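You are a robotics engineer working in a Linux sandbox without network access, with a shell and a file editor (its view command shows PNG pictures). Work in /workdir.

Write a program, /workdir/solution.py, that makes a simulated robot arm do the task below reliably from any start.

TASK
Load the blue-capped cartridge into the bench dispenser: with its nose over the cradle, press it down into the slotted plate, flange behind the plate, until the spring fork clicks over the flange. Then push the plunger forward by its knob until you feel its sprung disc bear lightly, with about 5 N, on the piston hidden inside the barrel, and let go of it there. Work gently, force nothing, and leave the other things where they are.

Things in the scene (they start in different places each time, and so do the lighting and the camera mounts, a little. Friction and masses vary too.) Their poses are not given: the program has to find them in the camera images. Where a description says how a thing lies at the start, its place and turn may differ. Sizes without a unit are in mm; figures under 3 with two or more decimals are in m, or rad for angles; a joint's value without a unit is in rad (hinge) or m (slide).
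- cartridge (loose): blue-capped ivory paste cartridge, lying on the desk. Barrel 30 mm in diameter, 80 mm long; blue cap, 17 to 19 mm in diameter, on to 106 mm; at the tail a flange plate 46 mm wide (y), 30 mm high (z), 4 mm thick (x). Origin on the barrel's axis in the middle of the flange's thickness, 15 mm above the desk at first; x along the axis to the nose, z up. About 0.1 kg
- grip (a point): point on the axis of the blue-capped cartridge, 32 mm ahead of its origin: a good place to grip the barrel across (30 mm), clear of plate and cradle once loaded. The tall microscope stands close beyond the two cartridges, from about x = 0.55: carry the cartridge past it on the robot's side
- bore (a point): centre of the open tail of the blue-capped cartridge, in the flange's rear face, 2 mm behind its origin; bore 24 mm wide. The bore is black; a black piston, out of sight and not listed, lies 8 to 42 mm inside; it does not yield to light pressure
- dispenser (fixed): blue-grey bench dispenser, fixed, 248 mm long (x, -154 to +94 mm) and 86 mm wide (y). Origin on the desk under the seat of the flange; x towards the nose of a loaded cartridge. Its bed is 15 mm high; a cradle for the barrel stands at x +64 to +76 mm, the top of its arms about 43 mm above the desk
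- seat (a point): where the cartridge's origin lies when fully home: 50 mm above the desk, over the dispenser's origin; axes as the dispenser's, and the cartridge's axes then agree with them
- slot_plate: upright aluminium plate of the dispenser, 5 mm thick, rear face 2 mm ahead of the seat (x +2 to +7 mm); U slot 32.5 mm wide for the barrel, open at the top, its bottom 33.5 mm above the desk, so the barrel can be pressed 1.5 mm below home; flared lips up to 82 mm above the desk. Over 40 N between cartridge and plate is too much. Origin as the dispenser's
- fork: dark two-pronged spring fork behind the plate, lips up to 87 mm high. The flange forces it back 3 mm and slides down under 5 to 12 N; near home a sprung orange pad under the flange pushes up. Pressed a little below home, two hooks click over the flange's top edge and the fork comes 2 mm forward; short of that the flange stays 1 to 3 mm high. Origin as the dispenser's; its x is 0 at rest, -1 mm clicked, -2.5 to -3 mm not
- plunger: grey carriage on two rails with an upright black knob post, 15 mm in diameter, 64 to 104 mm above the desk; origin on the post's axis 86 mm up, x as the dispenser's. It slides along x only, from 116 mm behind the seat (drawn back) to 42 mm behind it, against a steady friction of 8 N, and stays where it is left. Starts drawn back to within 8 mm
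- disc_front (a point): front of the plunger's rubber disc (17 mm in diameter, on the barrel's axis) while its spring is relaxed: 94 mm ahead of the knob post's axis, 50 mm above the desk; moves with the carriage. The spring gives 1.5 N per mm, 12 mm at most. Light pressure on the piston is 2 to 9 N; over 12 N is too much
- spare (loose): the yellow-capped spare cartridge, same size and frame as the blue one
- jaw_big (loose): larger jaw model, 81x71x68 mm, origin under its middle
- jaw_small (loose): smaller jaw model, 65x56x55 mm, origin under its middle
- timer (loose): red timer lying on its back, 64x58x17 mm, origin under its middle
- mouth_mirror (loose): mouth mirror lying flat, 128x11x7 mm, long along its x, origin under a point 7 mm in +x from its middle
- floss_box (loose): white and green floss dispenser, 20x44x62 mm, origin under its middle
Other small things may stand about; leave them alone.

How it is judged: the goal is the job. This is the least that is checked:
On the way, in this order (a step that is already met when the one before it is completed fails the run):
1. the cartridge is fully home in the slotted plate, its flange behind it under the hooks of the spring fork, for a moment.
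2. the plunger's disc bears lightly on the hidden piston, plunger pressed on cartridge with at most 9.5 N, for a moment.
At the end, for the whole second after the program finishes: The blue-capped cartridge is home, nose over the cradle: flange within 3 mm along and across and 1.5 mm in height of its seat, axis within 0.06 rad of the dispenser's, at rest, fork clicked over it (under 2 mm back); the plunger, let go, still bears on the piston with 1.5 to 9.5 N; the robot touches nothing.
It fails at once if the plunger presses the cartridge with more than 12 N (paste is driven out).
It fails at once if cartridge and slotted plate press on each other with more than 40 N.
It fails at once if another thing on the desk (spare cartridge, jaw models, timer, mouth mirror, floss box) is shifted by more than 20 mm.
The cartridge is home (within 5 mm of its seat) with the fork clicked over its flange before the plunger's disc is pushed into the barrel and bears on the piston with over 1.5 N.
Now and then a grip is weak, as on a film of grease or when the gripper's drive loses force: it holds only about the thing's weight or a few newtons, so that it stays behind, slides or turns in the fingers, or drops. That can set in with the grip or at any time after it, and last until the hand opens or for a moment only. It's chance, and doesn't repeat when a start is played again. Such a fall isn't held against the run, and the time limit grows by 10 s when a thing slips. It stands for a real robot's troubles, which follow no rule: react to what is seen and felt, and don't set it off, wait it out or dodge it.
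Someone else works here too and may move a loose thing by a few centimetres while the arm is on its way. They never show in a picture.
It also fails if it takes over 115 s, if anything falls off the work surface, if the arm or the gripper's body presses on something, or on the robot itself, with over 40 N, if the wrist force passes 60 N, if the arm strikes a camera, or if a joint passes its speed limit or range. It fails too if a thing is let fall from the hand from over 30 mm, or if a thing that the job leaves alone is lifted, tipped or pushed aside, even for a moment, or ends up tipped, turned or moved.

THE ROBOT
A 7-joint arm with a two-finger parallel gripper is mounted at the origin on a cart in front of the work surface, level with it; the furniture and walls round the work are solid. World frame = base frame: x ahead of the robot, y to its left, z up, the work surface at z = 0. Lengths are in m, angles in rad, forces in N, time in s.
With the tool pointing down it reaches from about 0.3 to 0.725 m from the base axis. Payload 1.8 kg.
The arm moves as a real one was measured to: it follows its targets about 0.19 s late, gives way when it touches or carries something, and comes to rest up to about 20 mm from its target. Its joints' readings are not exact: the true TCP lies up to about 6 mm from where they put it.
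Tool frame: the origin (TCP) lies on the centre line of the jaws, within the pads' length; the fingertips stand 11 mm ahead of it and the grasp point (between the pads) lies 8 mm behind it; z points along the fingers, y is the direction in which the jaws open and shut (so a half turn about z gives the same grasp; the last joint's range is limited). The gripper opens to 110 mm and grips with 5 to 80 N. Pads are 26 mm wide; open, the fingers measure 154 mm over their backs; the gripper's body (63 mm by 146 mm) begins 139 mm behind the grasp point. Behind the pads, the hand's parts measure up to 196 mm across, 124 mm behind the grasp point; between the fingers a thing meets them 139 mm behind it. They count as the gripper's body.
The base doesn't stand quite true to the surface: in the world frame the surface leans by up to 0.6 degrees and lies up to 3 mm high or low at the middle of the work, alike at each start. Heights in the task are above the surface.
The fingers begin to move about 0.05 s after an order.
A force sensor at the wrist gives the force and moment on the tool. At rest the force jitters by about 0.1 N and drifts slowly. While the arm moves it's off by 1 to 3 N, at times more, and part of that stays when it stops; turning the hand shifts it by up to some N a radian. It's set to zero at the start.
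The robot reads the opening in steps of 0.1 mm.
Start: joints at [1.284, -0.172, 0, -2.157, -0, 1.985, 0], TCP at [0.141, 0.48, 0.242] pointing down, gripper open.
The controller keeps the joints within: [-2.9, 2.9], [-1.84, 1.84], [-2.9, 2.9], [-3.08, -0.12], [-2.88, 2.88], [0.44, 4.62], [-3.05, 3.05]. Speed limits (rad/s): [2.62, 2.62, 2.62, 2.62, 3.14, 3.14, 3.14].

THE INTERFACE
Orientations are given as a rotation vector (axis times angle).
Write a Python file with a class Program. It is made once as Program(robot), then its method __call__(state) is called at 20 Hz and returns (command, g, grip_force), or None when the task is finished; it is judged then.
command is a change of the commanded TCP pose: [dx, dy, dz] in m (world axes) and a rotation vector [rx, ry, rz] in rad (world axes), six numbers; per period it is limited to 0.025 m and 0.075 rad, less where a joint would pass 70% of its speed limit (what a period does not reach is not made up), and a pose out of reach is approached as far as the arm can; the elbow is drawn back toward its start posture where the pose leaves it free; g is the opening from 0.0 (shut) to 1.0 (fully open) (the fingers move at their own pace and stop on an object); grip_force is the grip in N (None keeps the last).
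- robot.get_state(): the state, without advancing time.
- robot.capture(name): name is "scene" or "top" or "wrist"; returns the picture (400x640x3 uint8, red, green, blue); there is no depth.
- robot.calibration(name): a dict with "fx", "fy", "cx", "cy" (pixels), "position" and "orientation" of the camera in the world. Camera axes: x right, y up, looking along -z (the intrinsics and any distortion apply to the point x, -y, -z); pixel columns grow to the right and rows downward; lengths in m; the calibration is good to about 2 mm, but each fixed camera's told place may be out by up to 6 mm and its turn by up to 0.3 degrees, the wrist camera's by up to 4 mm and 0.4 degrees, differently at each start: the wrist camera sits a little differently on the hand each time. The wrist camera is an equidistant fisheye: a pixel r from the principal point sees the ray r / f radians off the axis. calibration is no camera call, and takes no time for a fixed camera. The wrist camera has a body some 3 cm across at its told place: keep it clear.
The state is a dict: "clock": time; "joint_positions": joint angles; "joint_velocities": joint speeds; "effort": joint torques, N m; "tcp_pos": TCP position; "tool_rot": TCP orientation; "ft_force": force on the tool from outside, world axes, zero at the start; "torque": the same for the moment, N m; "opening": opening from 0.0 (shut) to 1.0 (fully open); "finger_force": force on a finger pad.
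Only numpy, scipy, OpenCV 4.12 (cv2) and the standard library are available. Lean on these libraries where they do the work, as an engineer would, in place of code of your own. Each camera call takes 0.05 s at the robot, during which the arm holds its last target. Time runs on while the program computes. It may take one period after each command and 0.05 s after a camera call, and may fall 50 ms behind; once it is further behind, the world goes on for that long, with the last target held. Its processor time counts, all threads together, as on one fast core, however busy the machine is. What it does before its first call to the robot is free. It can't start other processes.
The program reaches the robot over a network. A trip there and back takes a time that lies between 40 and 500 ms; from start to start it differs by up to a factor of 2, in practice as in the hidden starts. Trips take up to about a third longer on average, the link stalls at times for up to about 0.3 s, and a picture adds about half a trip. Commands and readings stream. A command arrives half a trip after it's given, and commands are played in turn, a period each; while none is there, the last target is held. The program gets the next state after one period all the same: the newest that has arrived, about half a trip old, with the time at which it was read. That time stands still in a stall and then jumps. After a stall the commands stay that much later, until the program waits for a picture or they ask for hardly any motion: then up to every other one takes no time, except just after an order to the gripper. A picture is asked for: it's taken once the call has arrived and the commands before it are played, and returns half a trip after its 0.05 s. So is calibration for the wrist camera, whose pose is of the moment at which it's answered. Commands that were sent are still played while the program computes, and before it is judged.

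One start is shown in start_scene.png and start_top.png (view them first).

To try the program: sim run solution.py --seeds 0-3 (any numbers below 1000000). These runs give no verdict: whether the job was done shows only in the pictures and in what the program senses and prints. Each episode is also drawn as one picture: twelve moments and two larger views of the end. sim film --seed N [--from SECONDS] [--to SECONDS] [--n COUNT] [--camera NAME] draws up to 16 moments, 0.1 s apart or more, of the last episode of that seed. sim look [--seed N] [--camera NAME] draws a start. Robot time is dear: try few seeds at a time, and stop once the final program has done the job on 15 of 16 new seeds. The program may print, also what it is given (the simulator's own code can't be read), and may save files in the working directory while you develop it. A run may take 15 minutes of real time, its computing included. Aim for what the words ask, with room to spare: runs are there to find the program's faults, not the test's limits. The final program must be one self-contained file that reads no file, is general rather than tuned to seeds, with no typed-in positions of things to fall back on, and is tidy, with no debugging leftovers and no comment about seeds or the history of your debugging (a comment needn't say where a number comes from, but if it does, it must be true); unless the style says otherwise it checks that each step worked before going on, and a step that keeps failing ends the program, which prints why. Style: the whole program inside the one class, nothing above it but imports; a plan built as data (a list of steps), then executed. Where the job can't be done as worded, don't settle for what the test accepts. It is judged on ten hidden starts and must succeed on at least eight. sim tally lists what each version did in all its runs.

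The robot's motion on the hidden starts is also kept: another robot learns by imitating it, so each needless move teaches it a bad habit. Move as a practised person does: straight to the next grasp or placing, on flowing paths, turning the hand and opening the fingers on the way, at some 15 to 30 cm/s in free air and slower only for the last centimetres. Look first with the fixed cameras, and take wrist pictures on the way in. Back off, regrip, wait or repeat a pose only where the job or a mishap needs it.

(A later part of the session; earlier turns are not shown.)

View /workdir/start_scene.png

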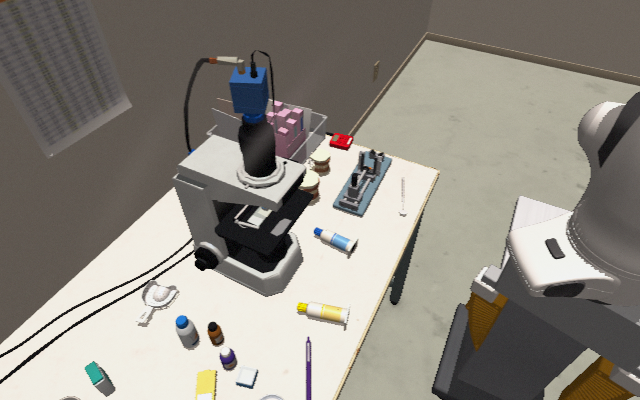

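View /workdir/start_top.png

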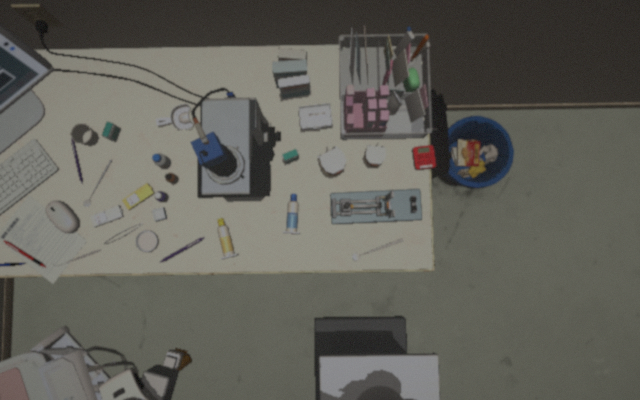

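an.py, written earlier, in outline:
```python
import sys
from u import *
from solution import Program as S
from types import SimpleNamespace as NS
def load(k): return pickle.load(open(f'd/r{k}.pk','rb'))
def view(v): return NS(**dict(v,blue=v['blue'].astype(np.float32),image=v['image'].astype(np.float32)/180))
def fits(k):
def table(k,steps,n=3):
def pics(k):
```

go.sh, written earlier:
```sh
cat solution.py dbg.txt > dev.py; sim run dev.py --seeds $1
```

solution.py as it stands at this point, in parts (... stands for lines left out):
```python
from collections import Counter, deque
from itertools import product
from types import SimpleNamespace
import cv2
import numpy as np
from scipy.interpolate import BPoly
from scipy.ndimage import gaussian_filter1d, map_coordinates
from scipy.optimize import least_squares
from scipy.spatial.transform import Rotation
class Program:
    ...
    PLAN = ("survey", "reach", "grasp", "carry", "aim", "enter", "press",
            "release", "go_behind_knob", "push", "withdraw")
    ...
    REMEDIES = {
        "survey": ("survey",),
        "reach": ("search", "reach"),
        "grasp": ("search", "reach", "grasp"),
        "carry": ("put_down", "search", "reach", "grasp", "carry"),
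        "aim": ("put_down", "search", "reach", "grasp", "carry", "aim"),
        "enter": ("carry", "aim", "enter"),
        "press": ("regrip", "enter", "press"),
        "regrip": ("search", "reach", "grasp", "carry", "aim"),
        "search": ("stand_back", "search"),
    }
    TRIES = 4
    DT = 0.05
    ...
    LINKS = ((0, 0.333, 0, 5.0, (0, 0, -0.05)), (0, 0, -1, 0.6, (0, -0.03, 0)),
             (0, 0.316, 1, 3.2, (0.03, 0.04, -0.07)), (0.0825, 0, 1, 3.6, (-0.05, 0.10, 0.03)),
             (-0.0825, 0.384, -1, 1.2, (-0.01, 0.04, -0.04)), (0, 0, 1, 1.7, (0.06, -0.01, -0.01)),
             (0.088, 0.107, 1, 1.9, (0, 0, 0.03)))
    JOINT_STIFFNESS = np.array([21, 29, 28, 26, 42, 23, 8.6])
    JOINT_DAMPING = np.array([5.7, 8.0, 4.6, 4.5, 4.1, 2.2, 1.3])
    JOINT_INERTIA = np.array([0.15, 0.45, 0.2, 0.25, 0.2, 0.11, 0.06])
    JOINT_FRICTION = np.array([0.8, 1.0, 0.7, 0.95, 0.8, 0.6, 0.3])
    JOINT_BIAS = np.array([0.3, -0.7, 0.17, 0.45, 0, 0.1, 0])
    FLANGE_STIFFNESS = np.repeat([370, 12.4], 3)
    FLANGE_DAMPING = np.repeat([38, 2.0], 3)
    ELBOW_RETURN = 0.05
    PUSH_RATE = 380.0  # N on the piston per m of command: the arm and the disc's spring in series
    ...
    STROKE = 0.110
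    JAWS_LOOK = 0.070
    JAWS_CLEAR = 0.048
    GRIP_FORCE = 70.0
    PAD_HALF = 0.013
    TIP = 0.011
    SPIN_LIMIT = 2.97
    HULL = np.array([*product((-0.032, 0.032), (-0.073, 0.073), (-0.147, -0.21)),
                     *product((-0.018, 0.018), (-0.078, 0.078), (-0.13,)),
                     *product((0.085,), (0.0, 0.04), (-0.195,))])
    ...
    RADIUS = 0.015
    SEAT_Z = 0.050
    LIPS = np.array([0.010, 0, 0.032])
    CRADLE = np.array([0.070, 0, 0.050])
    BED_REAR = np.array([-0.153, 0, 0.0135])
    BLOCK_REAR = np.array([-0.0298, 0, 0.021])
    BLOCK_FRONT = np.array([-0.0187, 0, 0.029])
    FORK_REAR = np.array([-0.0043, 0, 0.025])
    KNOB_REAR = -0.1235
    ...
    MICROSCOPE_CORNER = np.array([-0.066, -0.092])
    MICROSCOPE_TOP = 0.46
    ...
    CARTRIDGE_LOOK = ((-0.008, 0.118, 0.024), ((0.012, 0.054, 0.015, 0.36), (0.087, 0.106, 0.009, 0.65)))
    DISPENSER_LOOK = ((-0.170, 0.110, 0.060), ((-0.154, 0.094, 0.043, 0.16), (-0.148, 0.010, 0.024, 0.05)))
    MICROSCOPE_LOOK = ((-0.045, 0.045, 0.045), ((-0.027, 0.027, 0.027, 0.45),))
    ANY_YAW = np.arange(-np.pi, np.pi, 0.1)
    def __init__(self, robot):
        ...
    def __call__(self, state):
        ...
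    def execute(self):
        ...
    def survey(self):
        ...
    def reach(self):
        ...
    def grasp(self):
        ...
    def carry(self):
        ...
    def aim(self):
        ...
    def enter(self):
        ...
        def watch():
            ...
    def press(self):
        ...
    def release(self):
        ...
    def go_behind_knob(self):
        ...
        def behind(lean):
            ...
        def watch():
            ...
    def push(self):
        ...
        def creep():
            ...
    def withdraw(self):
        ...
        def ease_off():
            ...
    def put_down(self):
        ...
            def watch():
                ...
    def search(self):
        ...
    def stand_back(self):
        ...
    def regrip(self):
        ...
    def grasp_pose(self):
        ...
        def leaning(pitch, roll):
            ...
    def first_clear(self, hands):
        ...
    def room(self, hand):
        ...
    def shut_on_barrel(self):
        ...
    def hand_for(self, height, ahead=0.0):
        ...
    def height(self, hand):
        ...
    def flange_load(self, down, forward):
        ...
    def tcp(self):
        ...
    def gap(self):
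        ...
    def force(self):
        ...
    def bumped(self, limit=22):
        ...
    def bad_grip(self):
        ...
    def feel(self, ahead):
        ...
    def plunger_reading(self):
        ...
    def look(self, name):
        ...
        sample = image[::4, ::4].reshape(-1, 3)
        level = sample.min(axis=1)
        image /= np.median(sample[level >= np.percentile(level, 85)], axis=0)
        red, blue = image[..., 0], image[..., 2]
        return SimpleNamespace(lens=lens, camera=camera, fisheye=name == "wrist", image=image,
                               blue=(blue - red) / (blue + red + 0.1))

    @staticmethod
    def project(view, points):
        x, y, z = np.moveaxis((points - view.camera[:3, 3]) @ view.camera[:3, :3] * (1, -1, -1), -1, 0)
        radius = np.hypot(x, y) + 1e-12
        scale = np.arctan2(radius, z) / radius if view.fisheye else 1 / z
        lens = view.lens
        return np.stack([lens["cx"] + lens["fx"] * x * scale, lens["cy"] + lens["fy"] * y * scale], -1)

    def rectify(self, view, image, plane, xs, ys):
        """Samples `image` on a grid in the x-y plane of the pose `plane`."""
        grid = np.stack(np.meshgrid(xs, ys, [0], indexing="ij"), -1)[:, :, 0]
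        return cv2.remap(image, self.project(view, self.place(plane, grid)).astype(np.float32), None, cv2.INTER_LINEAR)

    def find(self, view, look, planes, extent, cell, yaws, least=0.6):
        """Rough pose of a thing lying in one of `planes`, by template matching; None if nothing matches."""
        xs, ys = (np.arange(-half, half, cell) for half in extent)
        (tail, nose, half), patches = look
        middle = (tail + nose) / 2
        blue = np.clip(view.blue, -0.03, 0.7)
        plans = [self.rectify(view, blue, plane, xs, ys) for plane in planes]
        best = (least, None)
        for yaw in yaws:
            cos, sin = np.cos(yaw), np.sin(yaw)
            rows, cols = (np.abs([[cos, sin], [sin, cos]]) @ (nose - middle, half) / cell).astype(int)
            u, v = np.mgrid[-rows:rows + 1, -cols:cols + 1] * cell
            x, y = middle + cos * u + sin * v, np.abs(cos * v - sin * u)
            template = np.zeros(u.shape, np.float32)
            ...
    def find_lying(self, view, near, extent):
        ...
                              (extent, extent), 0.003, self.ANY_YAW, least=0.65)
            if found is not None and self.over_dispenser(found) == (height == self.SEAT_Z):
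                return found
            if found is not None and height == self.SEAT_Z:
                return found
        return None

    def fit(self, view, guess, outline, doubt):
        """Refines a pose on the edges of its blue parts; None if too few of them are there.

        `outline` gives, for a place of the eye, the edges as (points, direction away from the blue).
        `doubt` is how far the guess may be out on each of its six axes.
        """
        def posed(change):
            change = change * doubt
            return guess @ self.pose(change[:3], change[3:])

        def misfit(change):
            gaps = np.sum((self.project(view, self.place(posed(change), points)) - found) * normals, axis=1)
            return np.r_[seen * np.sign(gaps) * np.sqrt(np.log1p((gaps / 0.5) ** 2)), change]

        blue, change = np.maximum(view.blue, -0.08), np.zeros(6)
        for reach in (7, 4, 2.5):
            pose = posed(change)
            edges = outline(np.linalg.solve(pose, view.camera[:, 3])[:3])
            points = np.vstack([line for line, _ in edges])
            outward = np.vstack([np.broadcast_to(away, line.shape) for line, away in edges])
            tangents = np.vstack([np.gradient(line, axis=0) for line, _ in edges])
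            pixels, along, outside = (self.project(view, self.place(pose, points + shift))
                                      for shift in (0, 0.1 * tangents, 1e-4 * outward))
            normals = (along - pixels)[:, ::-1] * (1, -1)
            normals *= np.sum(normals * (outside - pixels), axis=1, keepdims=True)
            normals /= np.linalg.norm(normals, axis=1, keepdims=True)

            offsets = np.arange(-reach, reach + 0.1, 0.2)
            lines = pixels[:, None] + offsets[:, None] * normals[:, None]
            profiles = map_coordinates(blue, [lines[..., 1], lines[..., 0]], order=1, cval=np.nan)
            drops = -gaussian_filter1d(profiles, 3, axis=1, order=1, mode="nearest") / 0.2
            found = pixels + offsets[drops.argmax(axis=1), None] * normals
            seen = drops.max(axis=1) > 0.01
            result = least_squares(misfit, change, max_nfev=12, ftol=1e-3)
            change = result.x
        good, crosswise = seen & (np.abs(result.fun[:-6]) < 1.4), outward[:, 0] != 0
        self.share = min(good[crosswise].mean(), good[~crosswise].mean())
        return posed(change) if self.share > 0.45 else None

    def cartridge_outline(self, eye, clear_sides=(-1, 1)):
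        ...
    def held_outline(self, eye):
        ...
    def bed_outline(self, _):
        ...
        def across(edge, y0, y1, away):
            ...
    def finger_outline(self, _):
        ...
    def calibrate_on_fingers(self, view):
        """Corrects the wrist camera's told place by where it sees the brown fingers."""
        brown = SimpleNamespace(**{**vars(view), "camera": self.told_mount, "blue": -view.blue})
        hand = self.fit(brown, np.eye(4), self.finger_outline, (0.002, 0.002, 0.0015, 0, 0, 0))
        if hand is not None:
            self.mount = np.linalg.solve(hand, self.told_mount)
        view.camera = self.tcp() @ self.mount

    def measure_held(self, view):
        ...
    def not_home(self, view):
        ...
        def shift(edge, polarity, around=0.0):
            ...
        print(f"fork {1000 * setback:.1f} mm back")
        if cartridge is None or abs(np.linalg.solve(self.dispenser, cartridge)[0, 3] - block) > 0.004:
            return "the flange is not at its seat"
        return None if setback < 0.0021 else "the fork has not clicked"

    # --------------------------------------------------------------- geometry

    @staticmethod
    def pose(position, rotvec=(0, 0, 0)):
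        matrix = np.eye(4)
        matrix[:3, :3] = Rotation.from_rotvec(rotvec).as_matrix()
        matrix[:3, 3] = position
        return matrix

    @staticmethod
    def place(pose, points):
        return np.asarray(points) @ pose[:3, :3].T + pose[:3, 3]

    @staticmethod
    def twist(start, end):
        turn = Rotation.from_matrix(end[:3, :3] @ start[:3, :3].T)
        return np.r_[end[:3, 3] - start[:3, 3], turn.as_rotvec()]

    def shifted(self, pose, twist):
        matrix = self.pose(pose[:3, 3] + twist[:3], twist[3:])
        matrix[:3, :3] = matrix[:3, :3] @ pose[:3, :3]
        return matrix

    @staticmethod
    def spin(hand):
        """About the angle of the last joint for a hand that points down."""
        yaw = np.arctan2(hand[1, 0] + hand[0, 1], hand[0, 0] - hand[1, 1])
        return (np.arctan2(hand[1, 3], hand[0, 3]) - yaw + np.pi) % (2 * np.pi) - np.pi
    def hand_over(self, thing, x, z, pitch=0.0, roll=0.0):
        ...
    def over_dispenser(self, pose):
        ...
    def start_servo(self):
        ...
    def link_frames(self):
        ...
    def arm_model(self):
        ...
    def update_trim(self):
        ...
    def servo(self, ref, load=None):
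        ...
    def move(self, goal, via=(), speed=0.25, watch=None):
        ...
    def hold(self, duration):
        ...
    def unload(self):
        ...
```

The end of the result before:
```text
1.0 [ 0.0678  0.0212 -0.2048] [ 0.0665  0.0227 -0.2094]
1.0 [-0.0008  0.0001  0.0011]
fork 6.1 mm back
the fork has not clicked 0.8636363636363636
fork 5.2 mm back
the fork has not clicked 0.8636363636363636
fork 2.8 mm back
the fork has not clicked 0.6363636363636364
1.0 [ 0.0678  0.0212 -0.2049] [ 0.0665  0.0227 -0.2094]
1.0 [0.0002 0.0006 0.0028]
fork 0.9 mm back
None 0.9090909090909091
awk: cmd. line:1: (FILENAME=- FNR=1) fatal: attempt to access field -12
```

```bash
cd /workdir; sed -i 's/(0.002, 0.002, 0.0015, 0, 0, 0)/(0.002, 0.002, 0, 0, 0, 0)/' solution.py; sh go.sh 4-5; sh go.sh 8-9; python3 -c "
from an import *
o=[]
for k in range(2,6): print(k);fits(k);o+=[cv2.resize(p,None,fx=.66,fy=.66,interpolation=cv2.INTER_AREA) for p in pics(k)]
sheet(o,6)"
```

View /workdir/m.png

```text
seed 4: ran (66.27 s, 1.64 s of it while the program computed)
  peaks (forces smoothed over 0.04 s; joint_speed as a share of its limit): {'wrist_N': 6.75, 'joint_speed': 0.63}
  printed:
    carry failed at 6.2 s: the grip is weak
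    aim failed at 15.2 s: no good view of the dispenser
    carry failed at 25.2 s: the grip is weak
    aim failed at 37.7 s: no good view of the dispenser
    aim failed at 51.1 s: no good view of the dispenser
    aim failed at 64.4 s: no good view of the dispenser
    giving up: no good view of the dispenser
    log 3 delay 0.32 told [  66.5   22.7 -209.4] mount [  64.6   22.2 -209.4]
seed 5: ran (32.06 s, 1.16 s of it while the program computed)
  peaks (forces smoothed over 0.04 s; joint_speed as a share of its limit): {'wrist_N': 14.12, 'joint_speed': 0.49}
  printed:
    grasp failed at 5.5 s: the hand met something
    aim failed at 14.6 s: no good view of the dispenser
    grasp failed at 22.1 s: the hand met something
    grasp failed at 26.1 s: the hand met something
    grasp failed at 30.1 s: the hand met something
    giving up: the hand met something
    log 2 delay 0.35 told [  66.5   22.7 -209.4] mount [  61.7   21.1 -209.4]
seed 4 drawn, picture: /workdir/pics/film_6_4.png
seed 5 drawn, picture: /workdir/pics/film_6_5.png
2 run
seed 8: ran (56.73 s, 1.24 s of it while the program computed)
  peaks (forces smoothed over 0.04 s; joint_speed as a share of its limit): {'wrist_N': 13.22, 'joint_speed': 0.72}; upsets: ['cartridge was moved 16 mm at 3.0 s']
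  printed:
    grasp failed at 5.7 s: the hand met something
    grasp failed at 9.8 s: the hand met something
    aim failed at 17.2 s: the cartridge is not seen in the hand
    grasp failed at 25.1 s: the hand met something
    aim failed at 32.5 s: the cartridge is not seen in the hand
    aim failed at 43.7 s: the cartridge is not seen in the hand
    aim failed at 54.8 s: the cartridge is not seen in the hand
    giving up: the cartridge is not seen in the hand
    log 4 delay 0.39 told [  66.5   22.7 -209.4] mount [  65.6   23.5 -209.4]
seed 9: ran (50.76 s, 1.13 s of it while the program computed)
  peaks (forces smoothed over 0.04 s; joint_speed as a share of its limit): {'wrist_N': 3.58, 'joint_speed': 0.56}; upsets: ['cartridge was moved 22 mm at 2.9 s']
  printed:
    aim failed at 10.8 s: no good view of the dispenser
    aim failed at 23.4 s: no good view of the dispenser
    aim failed at 36.1 s: no good view of the dispenser
    aim failed at 48.8 s: no good view of the dispenser
    giving up: no good view of the dispenser
    log 5 delay 0.39 told [  66.5   22.7 -209.4] mount [  65.5   20.7 -209.4]
seed 8 drawn, picture: /workdir/pics/film_8_8.png
seed 9 drawn, picture: /workdir/pics/film_8_9.png
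2 run
2
  0 survey find [485.4 248.7  15. ] [ 0.     0.    -0.742] 0.9
  0 survey find [517.9 -16.   15. ] [ 0.     0.    -1.742] 0.69
  0 survey find [622.  362.6 460. ] [0.  0.  0.3] 0.88
  0 survey find [521.8 -15.6  15. ] [ 0.     0.    -1.682] 0.73
  1 reach finger_outline [4.8 1.6 0. ] [0. 0. 0.] 0.75
  1 reach find [488.4 238.7  15. ] [ 0.     0.    -0.642] 0.91
  1 reach cartridge_outline [490.  243.1   9.8] [ 0.    -0.001 -0.703] 0.82
  2 search find [494.2 242.4  15. ] [ 0.     0.    -0.742] 0.92
  3 reach finger_outline [4.9 1.6 0. ] [0. 0. 0.] 0.81
  3 reach find [488.2 238.3  15. ] [ 0.     0.    -0.642] 0.91
  3 reach cartridge_outline [489.8 243.4  10.6] [ 0.    -0.002 -0.691] 0.93
  4 aim find [517.6 -20.6 119.4] [ 0.006  0.001 -1.688] 0.81
  4 aim held_outline [520.8 -18.4 116.3] [ 0.006  0.026 -1.696] 0.95
  4 aim find [525.9 -28.1  15. ] [ 0.     0.    -1.702] 0.52
  4 aim bed_outline None None 0.28
  5 aim find [517.1 -30.4 135.7] [ 0.     0.005 -1.681] 0.82
  5 aim held_outline [519.6 -24.8 133.6] [ 0.    -0.008 -1.684] 0.97
  5 aim find [518.9 -43.4  15. ] [ 0.     0.    -1.742] 0.51
  5 aim bed_outline None None 0.23
  6 search find [494.5 242.9  15. ] [ 0.     0.    -0.742] 0.93
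  7 reach finger_outline [4.8 1.6 0. ] [0. 0. 0.] 0.81
  7 reach find [495.  246.1  15. ] [ 0.     0.    -0.742] 0.92
  7 reach cartridge_outline [492.2 245.2  10.2] [-0.    -0.002 -0.71 ] 0.82
  8 search find [494.9 245.9  15. ] [ 0.     0.    -0.742] 0.91
  9 reach finger_outline [4.9 1.6 0. ] [0. 0. 0.] 0.75
  9 reach find [495.3 246.   15. ] [ 0.     0.    -0.742] 0.92
  9 reach cartridge_outline [492.1 245.1  10.2] [-0.    -0.002 -0.71 ] 0.79
  10 search find [494.8 245.8  15. ] [ 0.     0.    -0.742] 0.91
  11 reach finger_outline [4.8 1.6 0. ] [0. 0. 0.] 0.75
  11 reach find [495.2 245.9  15. ] [ 0.     0.    -0.742] 0.93
  11 reach cartridge_outline [491.8 245.6  10.2] [-0.    -0.002 -0.71 ] 0.79
3
  0 survey find [496.8 286.6  15. ] [ 0.     0.    -0.342] 0.91
  0 survey find [550.6 -30.7  15. ] [ 0.     0.    -1.842] 0.81
  0 survey find [614.7 362.2 460. ] [0.  0.  0.3] 0.89
  0 survey find [554.6 -30.7  15. ] [ 0.     0.    -1.782] 0.83
  1 reach finger_outline [1.7 0.4 0. ] [0. 0. 0.] 1.0
  1 reach find [516. 283.  15.] [ 0.     0.    -0.342] 0.92
  1 reach cartridge_outline [510.1 286.4  11.2] [ 0.    -0.001 -0.351] 0.93
  2 search find [515.1 283.6  15. ] [ 0.     0.    -0.342] 0.89
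  3 reach finger_outline [1.9 0.5 0. ] [0. 0. 0.] 1.0
  3 reach find [510.3 286.1  15. ] [ 0.     0.    -0.342] 0.89
  3 reach cartridge_outline [507.8 291.5  10.8] [-0.     0.002 -0.38 ] 0.93
  4 aim find [549.5 -47.7 121.2] [ 0.011  0.01  -1.782] 0.68
  4 aim held_outline [551.4 -40.  119.6] [ 0.011  0.004 -1.781] 0.73
  4 aim find [573.3 -10.2  15. ] [ 0.     0.    -1.782] 0.5
  4 aim bed_outline None None 0.05
  5 aim find [549.4 -49.3 135.4] [ 0.002  0.002 -1.78 ] 0.68
  5 aim held_outline [552.5 -42.4 133.8] [ 0.002  0.004 -1.78 ] 0.47
  5 aim find [574.   -4.2  15. ] [ 0.     0.    -1.802] 0.55
  5 aim bed_outline None None 0.05
  6 search find [521.1 281.3  15. ] [ 0.     0.    -0.342] 0.91
  7 reach finger_outline [2.  0.5 0. ] [0. 0. 0.] 0.94
  7 reach find [516.3 286.7  15. ] [ 0.     0.    -0.342] 0.9
  7 reach cartridge_outline [514.  289.5   9. ] [-0.     0.002 -0.37 ] 1.0
  8 search find [528.6 286.   15. ] [ 0.     0.    -0.342] 0.89
  9 reach finger_outline [1.9 0.5 0. ] [0. 0. 0.] 0.83
  9 reach find [526.7 285.4  15. ] [ 0.     0.    -0.342] 0.92
  9 reach cartridge_outline [524.1 289.    9.8] [-0.     0.003 -0.357] 0.93
  10 aim find [542.8 -40.6 121.6] [-0.001 -0.003 -1.786] 0.68
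  10 aim held_outline [544.3 -34.9 120.2] [-0.001  0.042 -1.773] 0.64
  10 aim find [575.9  -4.6  15. ] [ 0.     0.    -1.802] 0.5
  10 aim bed_outline None None 0.03
  11 aim find [550.8 -47.9 134. ] [ 0.005  0.009 -1.769] 0.71
  11 aim held_outline [552.4 -38.2 134.5] [ 0.006  0.01  -1.762] 0.8
  11 aim find [574.6  -4.3  15. ] [ 0.     0.    -1.782] 0.55
  11 aim bed_outline None None 0.05
  12 search find [529.5 283.7  15. ] [ 0.     0.    -0.342] 0.92
  13 reach finger_outline [1.9 0.6 0. ] [0. 0. 0.] 0.83
  13 reach find [527.7 286.1  15. ] [ 0.     0.    -0.342] 0.91
  13 reach cartridge_outline [525.1 286.7  10.2] [ 0.     0.001 -0.33 ] 0.93
  14 aim find [544.2 -40.9 121.7] [-0.002 -0.002 -1.79 ] 0.68
  14 aim held_outline [545.8 -35.4 120.4] [-0.001  0.043 -1.777] 0.77
  14 aim find [575.1  -4.4  15. ] [ 0.     0.    -1.762] 0.5
  14 aim bed_outline None None 0.03
  15 aim find [551.6 -47.6 133.8] [ 0.006  0.011 -1.775] 0.71
  15 aim held_outline [553.3 -38.1 134. ] [ 0.006  0.009 -1.769] 0.8
  15 aim find [574.6  -4.3  15. ] [ 0.     0.    -1.782] 0.55
  15 aim bed_outline None None 0.05
  16 search find [531.2 284.7  15. ] [ 0.     0.    -0.342] 0.9
  17 reach finger_outline [1.9 0.5 0. ] [0. 0. 0.] 0.79
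  17 reach find [532.4 284.2  15. ] [ 0.     0.    -0.342] 0.91
  17 reach cartridge_outline [527.6 284.8  10.6] [ 0.     0.002 -0.312] 0.93
  18 aim find [544.2 -38.  120.2] [-0.002 -0.003 -1.785] 0.68
  18 aim held_outline [546.1 -31.6 120.5] [-0.002  0.056 -1.778] 0.68
  18 aim find [ 547.5 -102.8   15. ] [ 0.     0.    -1.842] 0.47
  18 aim bed_outline None None 0.1
  19 aim find [551.8 -47.2 133.1] [ 0.008  0.013 -1.776] 0.72
  19 aim held_outline [553.  -38.6 132.1] [ 0.008  0.008 -1.766] 0.77
  19 aim find [574.6  -4.3  15. ] [ 0.     0.    -1.782] 0.54
  19 aim bed_outline None None 0.07
4
  0 survey find [536.4 231.7  15. ] [ 0.     0.    -0.142] 0.91
  0 survey find [575.8 -19.8  15. ] [ 0.     0.    -1.442] 0.77
  0 survey find [620.9 360.  460. ] [0.  0.  0.3] 0.88
  0 survey find [574.8 -15.8  15. ] [ 0.     0.    -1.422] 0.75
  1 reach finger_outline [ 0.8 -0.7  0. ] [0. 0. 0.] 0.56
  1 reach find [568.  247.5  15. ] [ 0.     0.    -0.142] 0.9
  1 reach cartridge_outline [557.1 249.6  15.3] [ 0.    -0.    -0.155] 0.89
  2 search find [559.9 249.3  15. ] [ 0.     0.    -0.242] 0.93
  3 reach finger_outline None None 0.44
  3 reach find [556.5 252.5  15. ] [ 0.     0.    -0.242] 0.93
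  3 reach cartridge_outline [555.6 253.2   9.1] [-0.    -0.002 -0.235] 0.82
  4 search find [561.2 257.2  15. ] [ 0.     0.    -0.342] 0.91
  5 reach finger_outline [ 0.9 -0.7  0. ] [0. 0. 0.] 0.56
  5 reach find [562.4 259.6  15. ] [ 0.     0.    -0.342] 0.9
  5 reach cartridge_outline [558.2 257.1  10.6] [-0.    -0.002 -0.298] 0.86
  6 aim find None None 0.6
  7 search find [559.  254.2  15. ] [ 0.     0.    -0.342] 0.92
  8 reach finger_outline [ 1.  -0.7  0. ] [0. 0. 0.] 0.5
  8 reach find [560.2 256.6  15. ] [ 0.     0.    -0.342] 0.91
  8 reach cartridge_outline [557.2 257.4  10.6] [-0.    -0.001 -0.318] 0.89
  9 search find [560.4 257.   15. ] [ 0.     0.    -0.342] 0.92
  10 reach finger_outline [ 0.9 -0.7  0. ] [0. 0. 0.] 0.56
  10 reach find [558.6 256.4  15. ] [ 0.     0.    -0.342] 0.91
  10 reach cartridge_outline [557.5 256.4  10.1] [-0.    -0.002 -0.319] 0.93
  11 aim find None None 0.6
  12 search find [560.5 252.8  15. ] [ 0.     0.    -0.342] 0.93
  13 reach finger_outline [ 0.9 -0.7  0. ] [0. 0. 0.] 0.56
  13 reach find [558.7 255.3  15. ] [ 0.     0.    -0.342] 0.93
  13 reach cartridge_outline [557.2 256.4  11.6] [-0.    -0.002 -0.334] 0.82
  14 aim find None None 0.6
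  15 search find [559.9 253.1  15. ] [ 0.     0.    -0.342] 0.92
  16 reach finger_outline [ 0.9 -0.7  0. ] [0. 0. 0.] 0.5
  16 reach find [558.1 255.5  15. ] [ 0.     0.    -0.342] 0.92
  16 reach cartridge_outline [557.  258.2  11.5] [ 0.    -0.002 -0.359] 0.82
  17 aim find None None 0.6
5
  0 survey find [511.1 178.5  15. ] [0.    0.    0.358] 0.93
  0 survey find [569.5 -26.   15. ] [ 0.     0.    -1.442] 0.9
  0 survey find [628.6 363.8 460. ] [0.  0.  0.3] 0.88
  0 survey find [568.4 -25.1  15. ] [ 0.     0.    -1.442] 0.86
  1 reach finger_outline [1.1 2.  0. ] [0. 0. 0.] 0.62
  1 reach find [494.6 164.2  15. ] [0.    0.    0.358] 0.94
  1 reach cartridge_outline [491.6 162.7  13. ] [-0.    -0.003  0.373] 1.0
  2 aim find [566.8 -35.6 121.1] [ 0.008  0.015 -1.442] 0.77
  2 aim held_outline [567.6 -30.2 118.9] [ 0.008  0.011 -1.431] 0.59
  2 aim find [572.2 -40.7  15. ] [ 0.     0.    -1.382] 0.55
  2 aim bed_outline None None 0.23
  3 aim find [569.2 -40.5 134.5] [-0.     0.008 -1.439] 0.77
  3 aim held_outline [569.6 -34.2 133.9] [ 0.     0.004 -1.425] 0.59
  3 aim find [573.7 -52.6  15. ] [ 0.     0.    -1.382] 0.54
  3 aim bed_outline None None 0.2
  4 search find [496.  165.9  15. ] [0.    0.    0.158] 0.92
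  5 reach finger_outline [1. 2. 0.] [0. 0. 0.] 0.88
  5 reach find [494.7 168.2  15. ] [0.    0.    0.158] 0.9
  5 reach cartridge_outline [492.8 164.   13.4] [-0.    -0.004  0.196] 1.0
  6 aim find [568.1 -37.8 120.5] [ 0.008  0.018 -1.445] 0.8
  6 aim held_outline [569.5 -33.2 118.5] [ 0.008  0.005 -1.431] 0.86
  6 aim find [572.5 -42.7  15. ] [ 0.     0.    -1.382] 0.54
  6 aim bed_outline None None 0.15
  7 aim find [569.4 -39.5 134.7] [-0.001  0.011 -1.44 ] 0.81
  7 aim held_outline [569.9 -34.6 134. ] [-0.001  0.003 -1.434] 0.86
  7 aim find [573.5 -50.6  15. ] [ 0.     0.    -1.382] 0.54
  7 aim bed_outline None None 0.42
  8 search find [498.6 162.2  15. ] [0.    0.    0.158] 0.94
  9 reach finger_outline [0.9 2.  0. ] [0. 0. 0.] 1.0
  9 reach find [497.3 161.5  15. ] [0.    0.    0.158] 0.93
  9 reach cartridge_outline [495.1 160.8  13.4] [-0.    -0.004  0.165] 1.0
  10 aim find [567.9 -37.6 121. ] [ 0.008  0.018 -1.447] 0.81
  10 aim held_outline [569.3 -32.6 118.8] [ 0.008  0.004 -1.434] 0.86
  10 aim find [572.5 -42.7  15. ] [ 0.     0.    -1.382] 0.55
  10 aim bed_outline None None 0.15
  11 aim find [568.  -39.7 134.9] [-0.001  0.011 -1.44 ] 0.81
  11 aim held_outline [570.  -34.8 133.6] [-0.001  0.002 -1.436] 0.86
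  11 aim find [573.5 -50.6  15. ] [ 0.     0.    -1.382] 0.53
  11 aim bed_outline None None 0.2
  12 search find [501.1 158.   15. ] [0.    0.    0.158] 0.92
  13 reach finger_outline [1. 2. 0.] [0. 0. 0.] 1.0
  13 reach find [499.8 157.3  15. ] [0.    0.    0.158] 0.94
  13 reach cartridge_outline [497.3 156.8  13.2] [ 0.    -0.004  0.152] 1.0
  14 aim find [568.2 -39.5 120.8] [ 0.008  0.017 -1.444] 0.82
  14 aim held_outline [569.7 -33.6 118.4] [ 0.008  0.002 -1.441] 0.86
  14 aim find [572.7 -44.7  15. ] [ 0.     0.    -1.382] 0.54
  14 aim bed_outline None None 0.2
  15 aim find [567.9 -40.5 134.9] [-0.001  0.008 -1.439] 0.83
  15 aim held_outline [570.1 -35.4 134. ] [-0.001  0.002 -1.437] 0.86
  15 aim find [573.7 -52.6  15. ] [ 0.     0.    -1.382] 0.53
  15 aim bed_outline None None 0.2
```

```text
read_image /workdir/m.png failed: ret.returncode=1, ret.stderr=b'convert: the picture is 1902x7183 pixels; each side may be at most 4096\n'
```

```bash
cd /workdir; python3 -c "
from an import *
o=[]
for k,js in ((2,(1,4,5)),(3,(1,4,5)),(4,(1,6,5)),(5,(1,2,3))):
  L,V,F=load(k)
  for j in js:o.append(V[j]['image'][:,140:480])
o=[cv2.resize(p,None,fx=1.4,fy=1.4,interpolation=cv2.INTER_CUBIC) for p in o]
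sheet([o[i] for i in (0,3,6,9,1,4,7,10,2,5,8,11)],4)
for k,a,b in ((2,60,80),(3,64,96),(4,66,84)):
  L,V,F=load(k)
  for l in L[a:b:2]: st=l['st'];print(k,l['step'],round(st['clock'],2),l['ref'][:3,3]*1e3,st['tcp_pos']*1e3,(st['ft_force']-l['tare']).round(1),round(st['opening']*110,1),round(st['finger_force'],1))
"
```

View /workdir/m.png

```text
2 grasp 4.61 [504.3205 218.8971  65.8087] [499.3203 220.0412  77.2997] [ 0.   0.1 -0.1] 52.5 0.0
2 grasp 4.71 [506.4792 218.7441  57.2706] [499.7021 220.2339  77.0294] [-0.   0.4  0.6] 48.5 0.0
2 grasp 4.81 [508.2875 219.3391  47.4984] [500.7956 219.4367  74.5419] [-0.4  0.6  0. ] 48.1 0.0
2 grasp 4.91 [509.7458 220.3956  37.5291] [502.3008 218.9113  68.9763] [-0.6  1.1 -0.6] 48.1 0.0
2 grasp 5.01 [510.9511 221.5857  28.1412] [504.9021 219.0996  60.8868] [-0.2  0.8 -0.1] 48.1 0.0
2 grasp 5.11 [511.8807 222.6179  20.4864] [507.4445 219.672   50.9716] [ 0.6  1.3 -0.3] 48.1 0.0
2 grasp 5.21 [512.4775 223.3047  15.4848] [509.1234 220.9115  40.5926] [ 0.2 -0.   0.4] 48.1 0.0
2 grasp 5.31 [512.7567 223.6284  13.1361] [510.25   222.3464  30.8917] [ 1.  -0.  -1.1] 48.1 0.0
2 grasp 5.4 [512.8301 223.7135  12.5186] [511.0763 223.5916  23.1682] [ 0.3  0.7 -1.3] 48.1 0.0
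2 search 5.51 [512.8213 223.7032  12.5932] [511.8672 224.5876  17.3241] [-6.6 -5.  18.6] 48.1 10.9
3 grasp 4.35 [537.7562 272.025   46.3564] [516.7906 278.2211  69.7285] [-0.4 -0.8 -0.1] 48.1 0.0
3 grasp 4.45 [542.3934 271.6245  37.3162] [517.7101 277.736   69.3612] [-0.6 -0.1  0.3] 48.1 0.0
3 grasp 4.53 [546.3396 271.4389  29.2304] [519.9359 277.1503  68.4819] [-0.4  0.2  0.4] 48.1 0.0
3 grasp 4.64 [549.2092 271.3452  23.2463] [525.2371 275.3742  64.2551] [-0.2 -0.6  0.6] 48.1 0.0
3 grasp 4.74 [550.8223 271.2986  19.8674] [531.7156 272.8908  56.8714] [ 0.2 -0.6  1.1] 48.1 0.0
3 grasp 4.85 [551.4175 271.2817  18.6197] [538.5891 270.3908  46.7553] [ 0.2 -0.3  1.3] 48.1 0.0
3 grasp 4.95 [551.5092 271.2791  18.4274] [543.9669 269.2431  37.2786] [-1.3 -0.2 -0.1] 48.1 0.0
3 grasp 5.04 [551.5092 271.2791  18.4274] [548.184  268.3611  29.512 ] [-0.1 -0.6 -0.6] 48.1 0.0
3 grasp 5.15 [551.5092 271.2791  18.4274] [551.0287 267.888   22.8262] [-0.5  0.  -0.8] 48.1 0.0
3 grasp 5.25 [551.5092 271.2791  18.4274] [551.5887 268.8985  20.0063] [-1.3 -1.8  1.6] 48.1 1.2
3 carry 5.35 [551.233  271.3087  18.8664] [552.3981 269.9582  20.6314] [-1.  -1.3  0.8] 48.1 0.5
3 carry 5.45 [549.4305 271.4836  21.7099] [552.785  271.2303  21.2053] [-0.8 -0.   0. ] 45.0 0.1
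3 carry 5.53 [544.4644 271.7682  29.3666] [552.7691 271.2768  21.1295] [-0.9 -0.7  1.2] 26.4 70.0
3 carry 5.64 [535.4474 271.4133  42.7978] [552.7694 271.2749  21.128 ] [-1.  -0.3  1.6] 26.4 70.0
3 carry 5.74 [523.0396 268.6931  60.6733] [552.7688 271.2769  21.1281] [-0.4 -0.5  0.8] 26.5 21.7
3 carry 5.84 [509.2698 261.8355  80.0785] [552.7669 271.3142  21.1393] [-0.4 -0.4  0.3] 28.9 3.6
4 grasp 4.83 [569.5962 221.2718  71.5256] [536.0401 228.6773 104.8599] [0.1 0.9 0. ] 48.9 0.0
4 grasp 4.94 [576.2046 226.0934  66.0885] [536.0731 227.0007 104.282 ] [-1.2  0.2  0.2] 48.1 0.0
4 grasp 5.05 [581.1288 230.7318  58.7008] [537.2849 226.4514 102.3853] [-1.9 -1.1 -0.3] 48.1 0.0
4 grasp 5.15 [583.9841 234.8083  49.9911] [542.6636 229.8678 100.4387] [-0.5 -1.7 -0.3] 48.1 0.0
4 grasp 5.25 [585.4164 238.3281  40.9157] [550.7835 234.9516  96.7696] [ 0.5  0.3 -0.8] 48.1 0.0
4 grasp 5.35 [586.1176 241.224   32.7301] [557.9503 239.2801  89.8192] [-0.1 -0.2 -0.6] 48.1 0.0
4 grasp 5.45 [586.4552 243.1151  27.2037] [561.708  241.9767  80.029 ] [-5.2 -9.8  4.2] 47.9 6.9
4 grasp 5.55 [586.5747 243.8523  25.0313] [562.6019 239.3591  69.3473] [-0.6 -2.8 -0.9] 47.9 1.0
4 grasp 5.64 [586.5967 243.9903  24.6239] [563.3311 240.9493  60.8215] [-1.2 -4.7 -0.9] 47.9 2.3
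```

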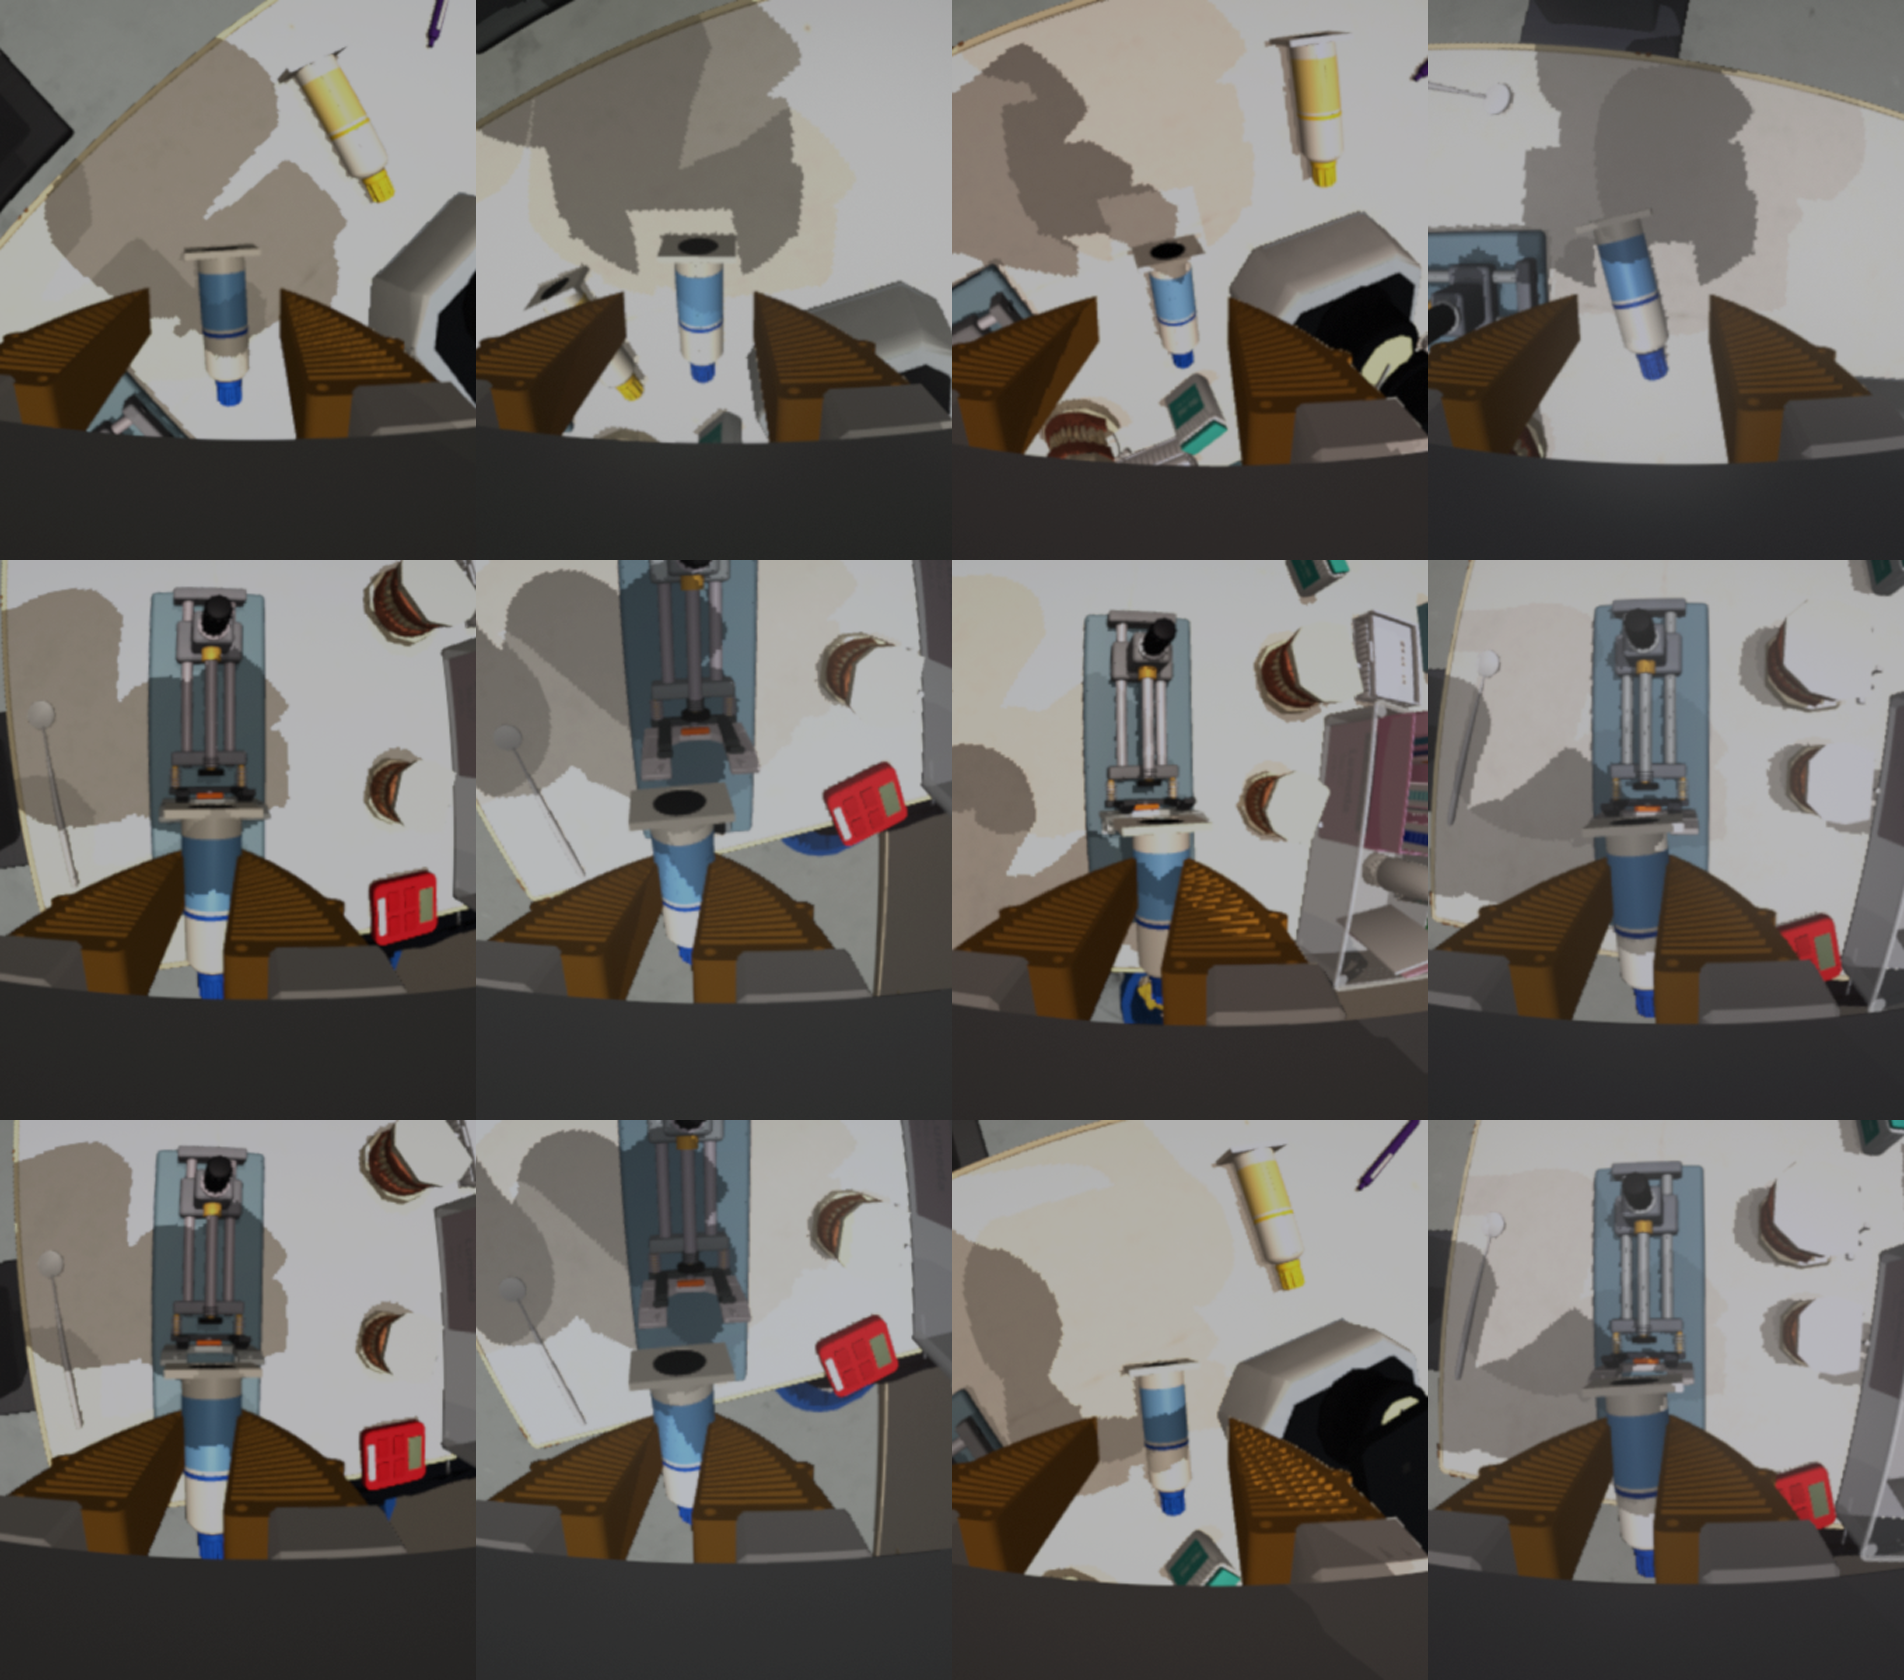

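```bash
cd /workdir; python3 - <<'E'
s=open('solution.py').read()
def rep(a,b):
    global s
    assert s.count(a)==1,(s.count(a),a); s=s.replace(a,b)
rep('''            offsets = np.arange(-reach, reach + 0.1, 0.2)
            lines = pixels[:, None] + offsets[:, None] * normals[:, None]
            profiles = map_coordinates(blue, [lines[..., 1], lines[..., 0]], order=1, cval=np.nan)
            drops = -gaussian_filter1d(profiles, 3, axis=1, order=1, mode="nearest") / 0.2
            found = pixels + offsets[drops.argmax(axis=1), None] * normals
            seen = drops.max(axis=1) > 0.01
''','''            found, seen = self.trace(view, pixels, normals, reach)
''')
rep("        blue, change = np.maximum(view.blue, -0.08), np.zeros(6)\n","        change = np.zeros(6)\n")
rep('''    def fit(self, view''','''    @staticmethod
    def trace(view, pixels, normals, reach):
        """Where the blue ends along each normal, and whether it does so clearly."""
        def profiles(image, centres, offsets):
            lines = centres[:, None] + offsets[:, None] * normals[:, None]
            return map_coordinates(image, [lines[..., 1], lines[..., 0]], order=1, cval=np.nan)

        def drops(values):
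            return np.nan_to_num(-gaussian_filter1d(values, 6, axis=1, order=1, mode="nearest") / 0.1)

        offsets = np.arange(-reach, reach + 0.05, 0.1)
        rough = drops(np.maximum(profiles(view.blue, pixels, offsets), -0.1))
        pixels = pixels + offsets[rough.argmax(axis=1), None] * normals
        # The ratio pulls an edge to its darker side; a difference that is zero outside does not.
        offsets = np.arange(-2.5, 2.55, 0.1)
        red, blue = (profiles(view.image[..., channel], pixels, offsets) for channel in (0, 2))
        excess = blue * red[:, -6:].mean(axis=1, keepdims=True) - red * blue[:, -6:].mean(axis=1, keepdims=True)
        fine = drops(excess)[:, 12:-12].argmax(axis=1) + 12
        return pixels + offsets[fine, None] * normals, rough.max(axis=1) > 0.01

    def fit(self, view''')
rep('''        brown = SimpleNamespace(**{**vars(view), "camera": self.told_mount, "blue": -view.blue})''','''        brown = SimpleNamespace(lens=view.lens, camera=self.told_mount, fisheye=True,
                                image=view.image[..., ::-1], blue=-view.blue)''')
rep("(0.002, 0.002, 0, 0, 0, 0)","(0.003, 0.003, 0.003, 0, 0, 0)")
open('solution.py','w').write(s)
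E
cat > t4.py <<'E'
from an import *
s.told_mount=None
for k in range(6):
    L,V,F=load(k)
    if s.told_mount is None:s.state=V[1]['st'];s.told_mount=np.linalg.solve(s.tcp(),V[1]['camera'])
    for f in F:
      if f[1]=='cartridge_outline' and f[2] is not None and f[0]<9:
        j=f[0];s.state=V[j]['st'];v=view(V[j]);s.mount=s.told_mount;s.calibrate_on_fingers(v);sh=s.share
        c=s.fit(v,f[2],s.cartridge_outline,(.01,.01,.02,0,.005,.1))
        # shoulder
        eye=np.linalg.solve(c,v.camera[:,3])[:3];up=eye*(0,1,1)/np.hypot(*eye[1:]);p=s.project(v,s.place(c,np.array([[.08,0,0],[.081,0,0]])+.015*up));n=(p[0]-p[1]);sc=np.linalg.norm(n);n/=sc
        e,_=s.trace(v,p[:1],n[None],8)
        print(k,j,'%.2f'%sh,((s.mount-s.told_mount)[:3,3]*1e3).round(1),(c[:3,3]*1e3).round(1),'%.2f'%s.share,'sh %.1f ang %.0f'%(80-(e[0]-p[0])@n/sc,np.degrees(np.arctan2(.08-eye[0],np.hypot(*eye[1:])))))
E
python3 t4.py
```

```text
0 1 1.00 [ 2.3 -1.2  2.7] [407.7 374.3  13.5] 1.00 sh 84.6 ang 23
Traceback (most recent call last):
ValueError: not enough values to unpack (expected 2, got 0)

During handling of the above exception, another exception occurred:

Traceback (most recent call last):
  File "/workdir/t4.py", line 11, in <module>
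    eye=np.linalg.solve(c,v.camera[:,3])[:3];up=eye*(0,1,1)/np.hypot(*eye[1:]);p=s.project(v,s.place(c,np.array([[.08,0,0],[.081,0,0]])+.015*up));n=(p[0]-p[1]);sc=np.linalg.norm(n);n/=sc
        ~~~~~~~~~~~~~~~^^^^^^^^^^^^^^^^^
numpy.linalg.LinAlgError: 0-dimensional array given. Array must be at least two-dimensional
```

```bash
cd /workdir; python3 - <<'E'
s=open('solution.py').read()
def rep(a,b):
    global s
    assert s.count(a)==1,(s.count(a),a); s=s.replace(a,b)
rep("return np.r_[seen * np.sign(gaps) * np.sqrt(np.log1p((gaps / 0.5) ** 2)), change]","return np.r_[seen * np.sign(gaps) * np.sqrt(np.log1p((gaps / noise) ** 2)) * noise / 0.5, change]")
rep("for reach in (7, 4, 2.5):","for reach, noise in ((8, 3), (4, 1), (2, 0.5)):")
rep("max_nfev=12, ftol=1e-3","max_nfev=15, ftol=1e-4")
open('solution.py','w').write(s)
E
python3 t4.py
```

```text
0 1 1.00 [ 2.3 -1.2  2.7] [407.7 374.3  13.5] 1.00 sh 84.6 ang 23
Traceback (most recent call last):
ValueError: not enough values to unpack (expected 2, got 0)

During handling of the above exception, another exception occurred:

Traceback (most recent call last):
  File "/workdir/t4.py", line 11, in <module>
    eye=np.linalg.solve(c,v.camera[:,3])[:3];up=eye*(0,1,1)/np.hypot(*eye[1:]);p=s.project(v,s.place(c,np.array([[.08,0,0],[.081,0,0]])+.015*up));n=(p[0]-p[1]);sc=np.linalg.norm(n);n/=sc
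        ~~~~~~~~~~~~~~~^^^^^^^^^^^^^^^^^
numpy.linalg.LinAlgError: 0-dimensional array given. Array must be at least two-dimensional
```

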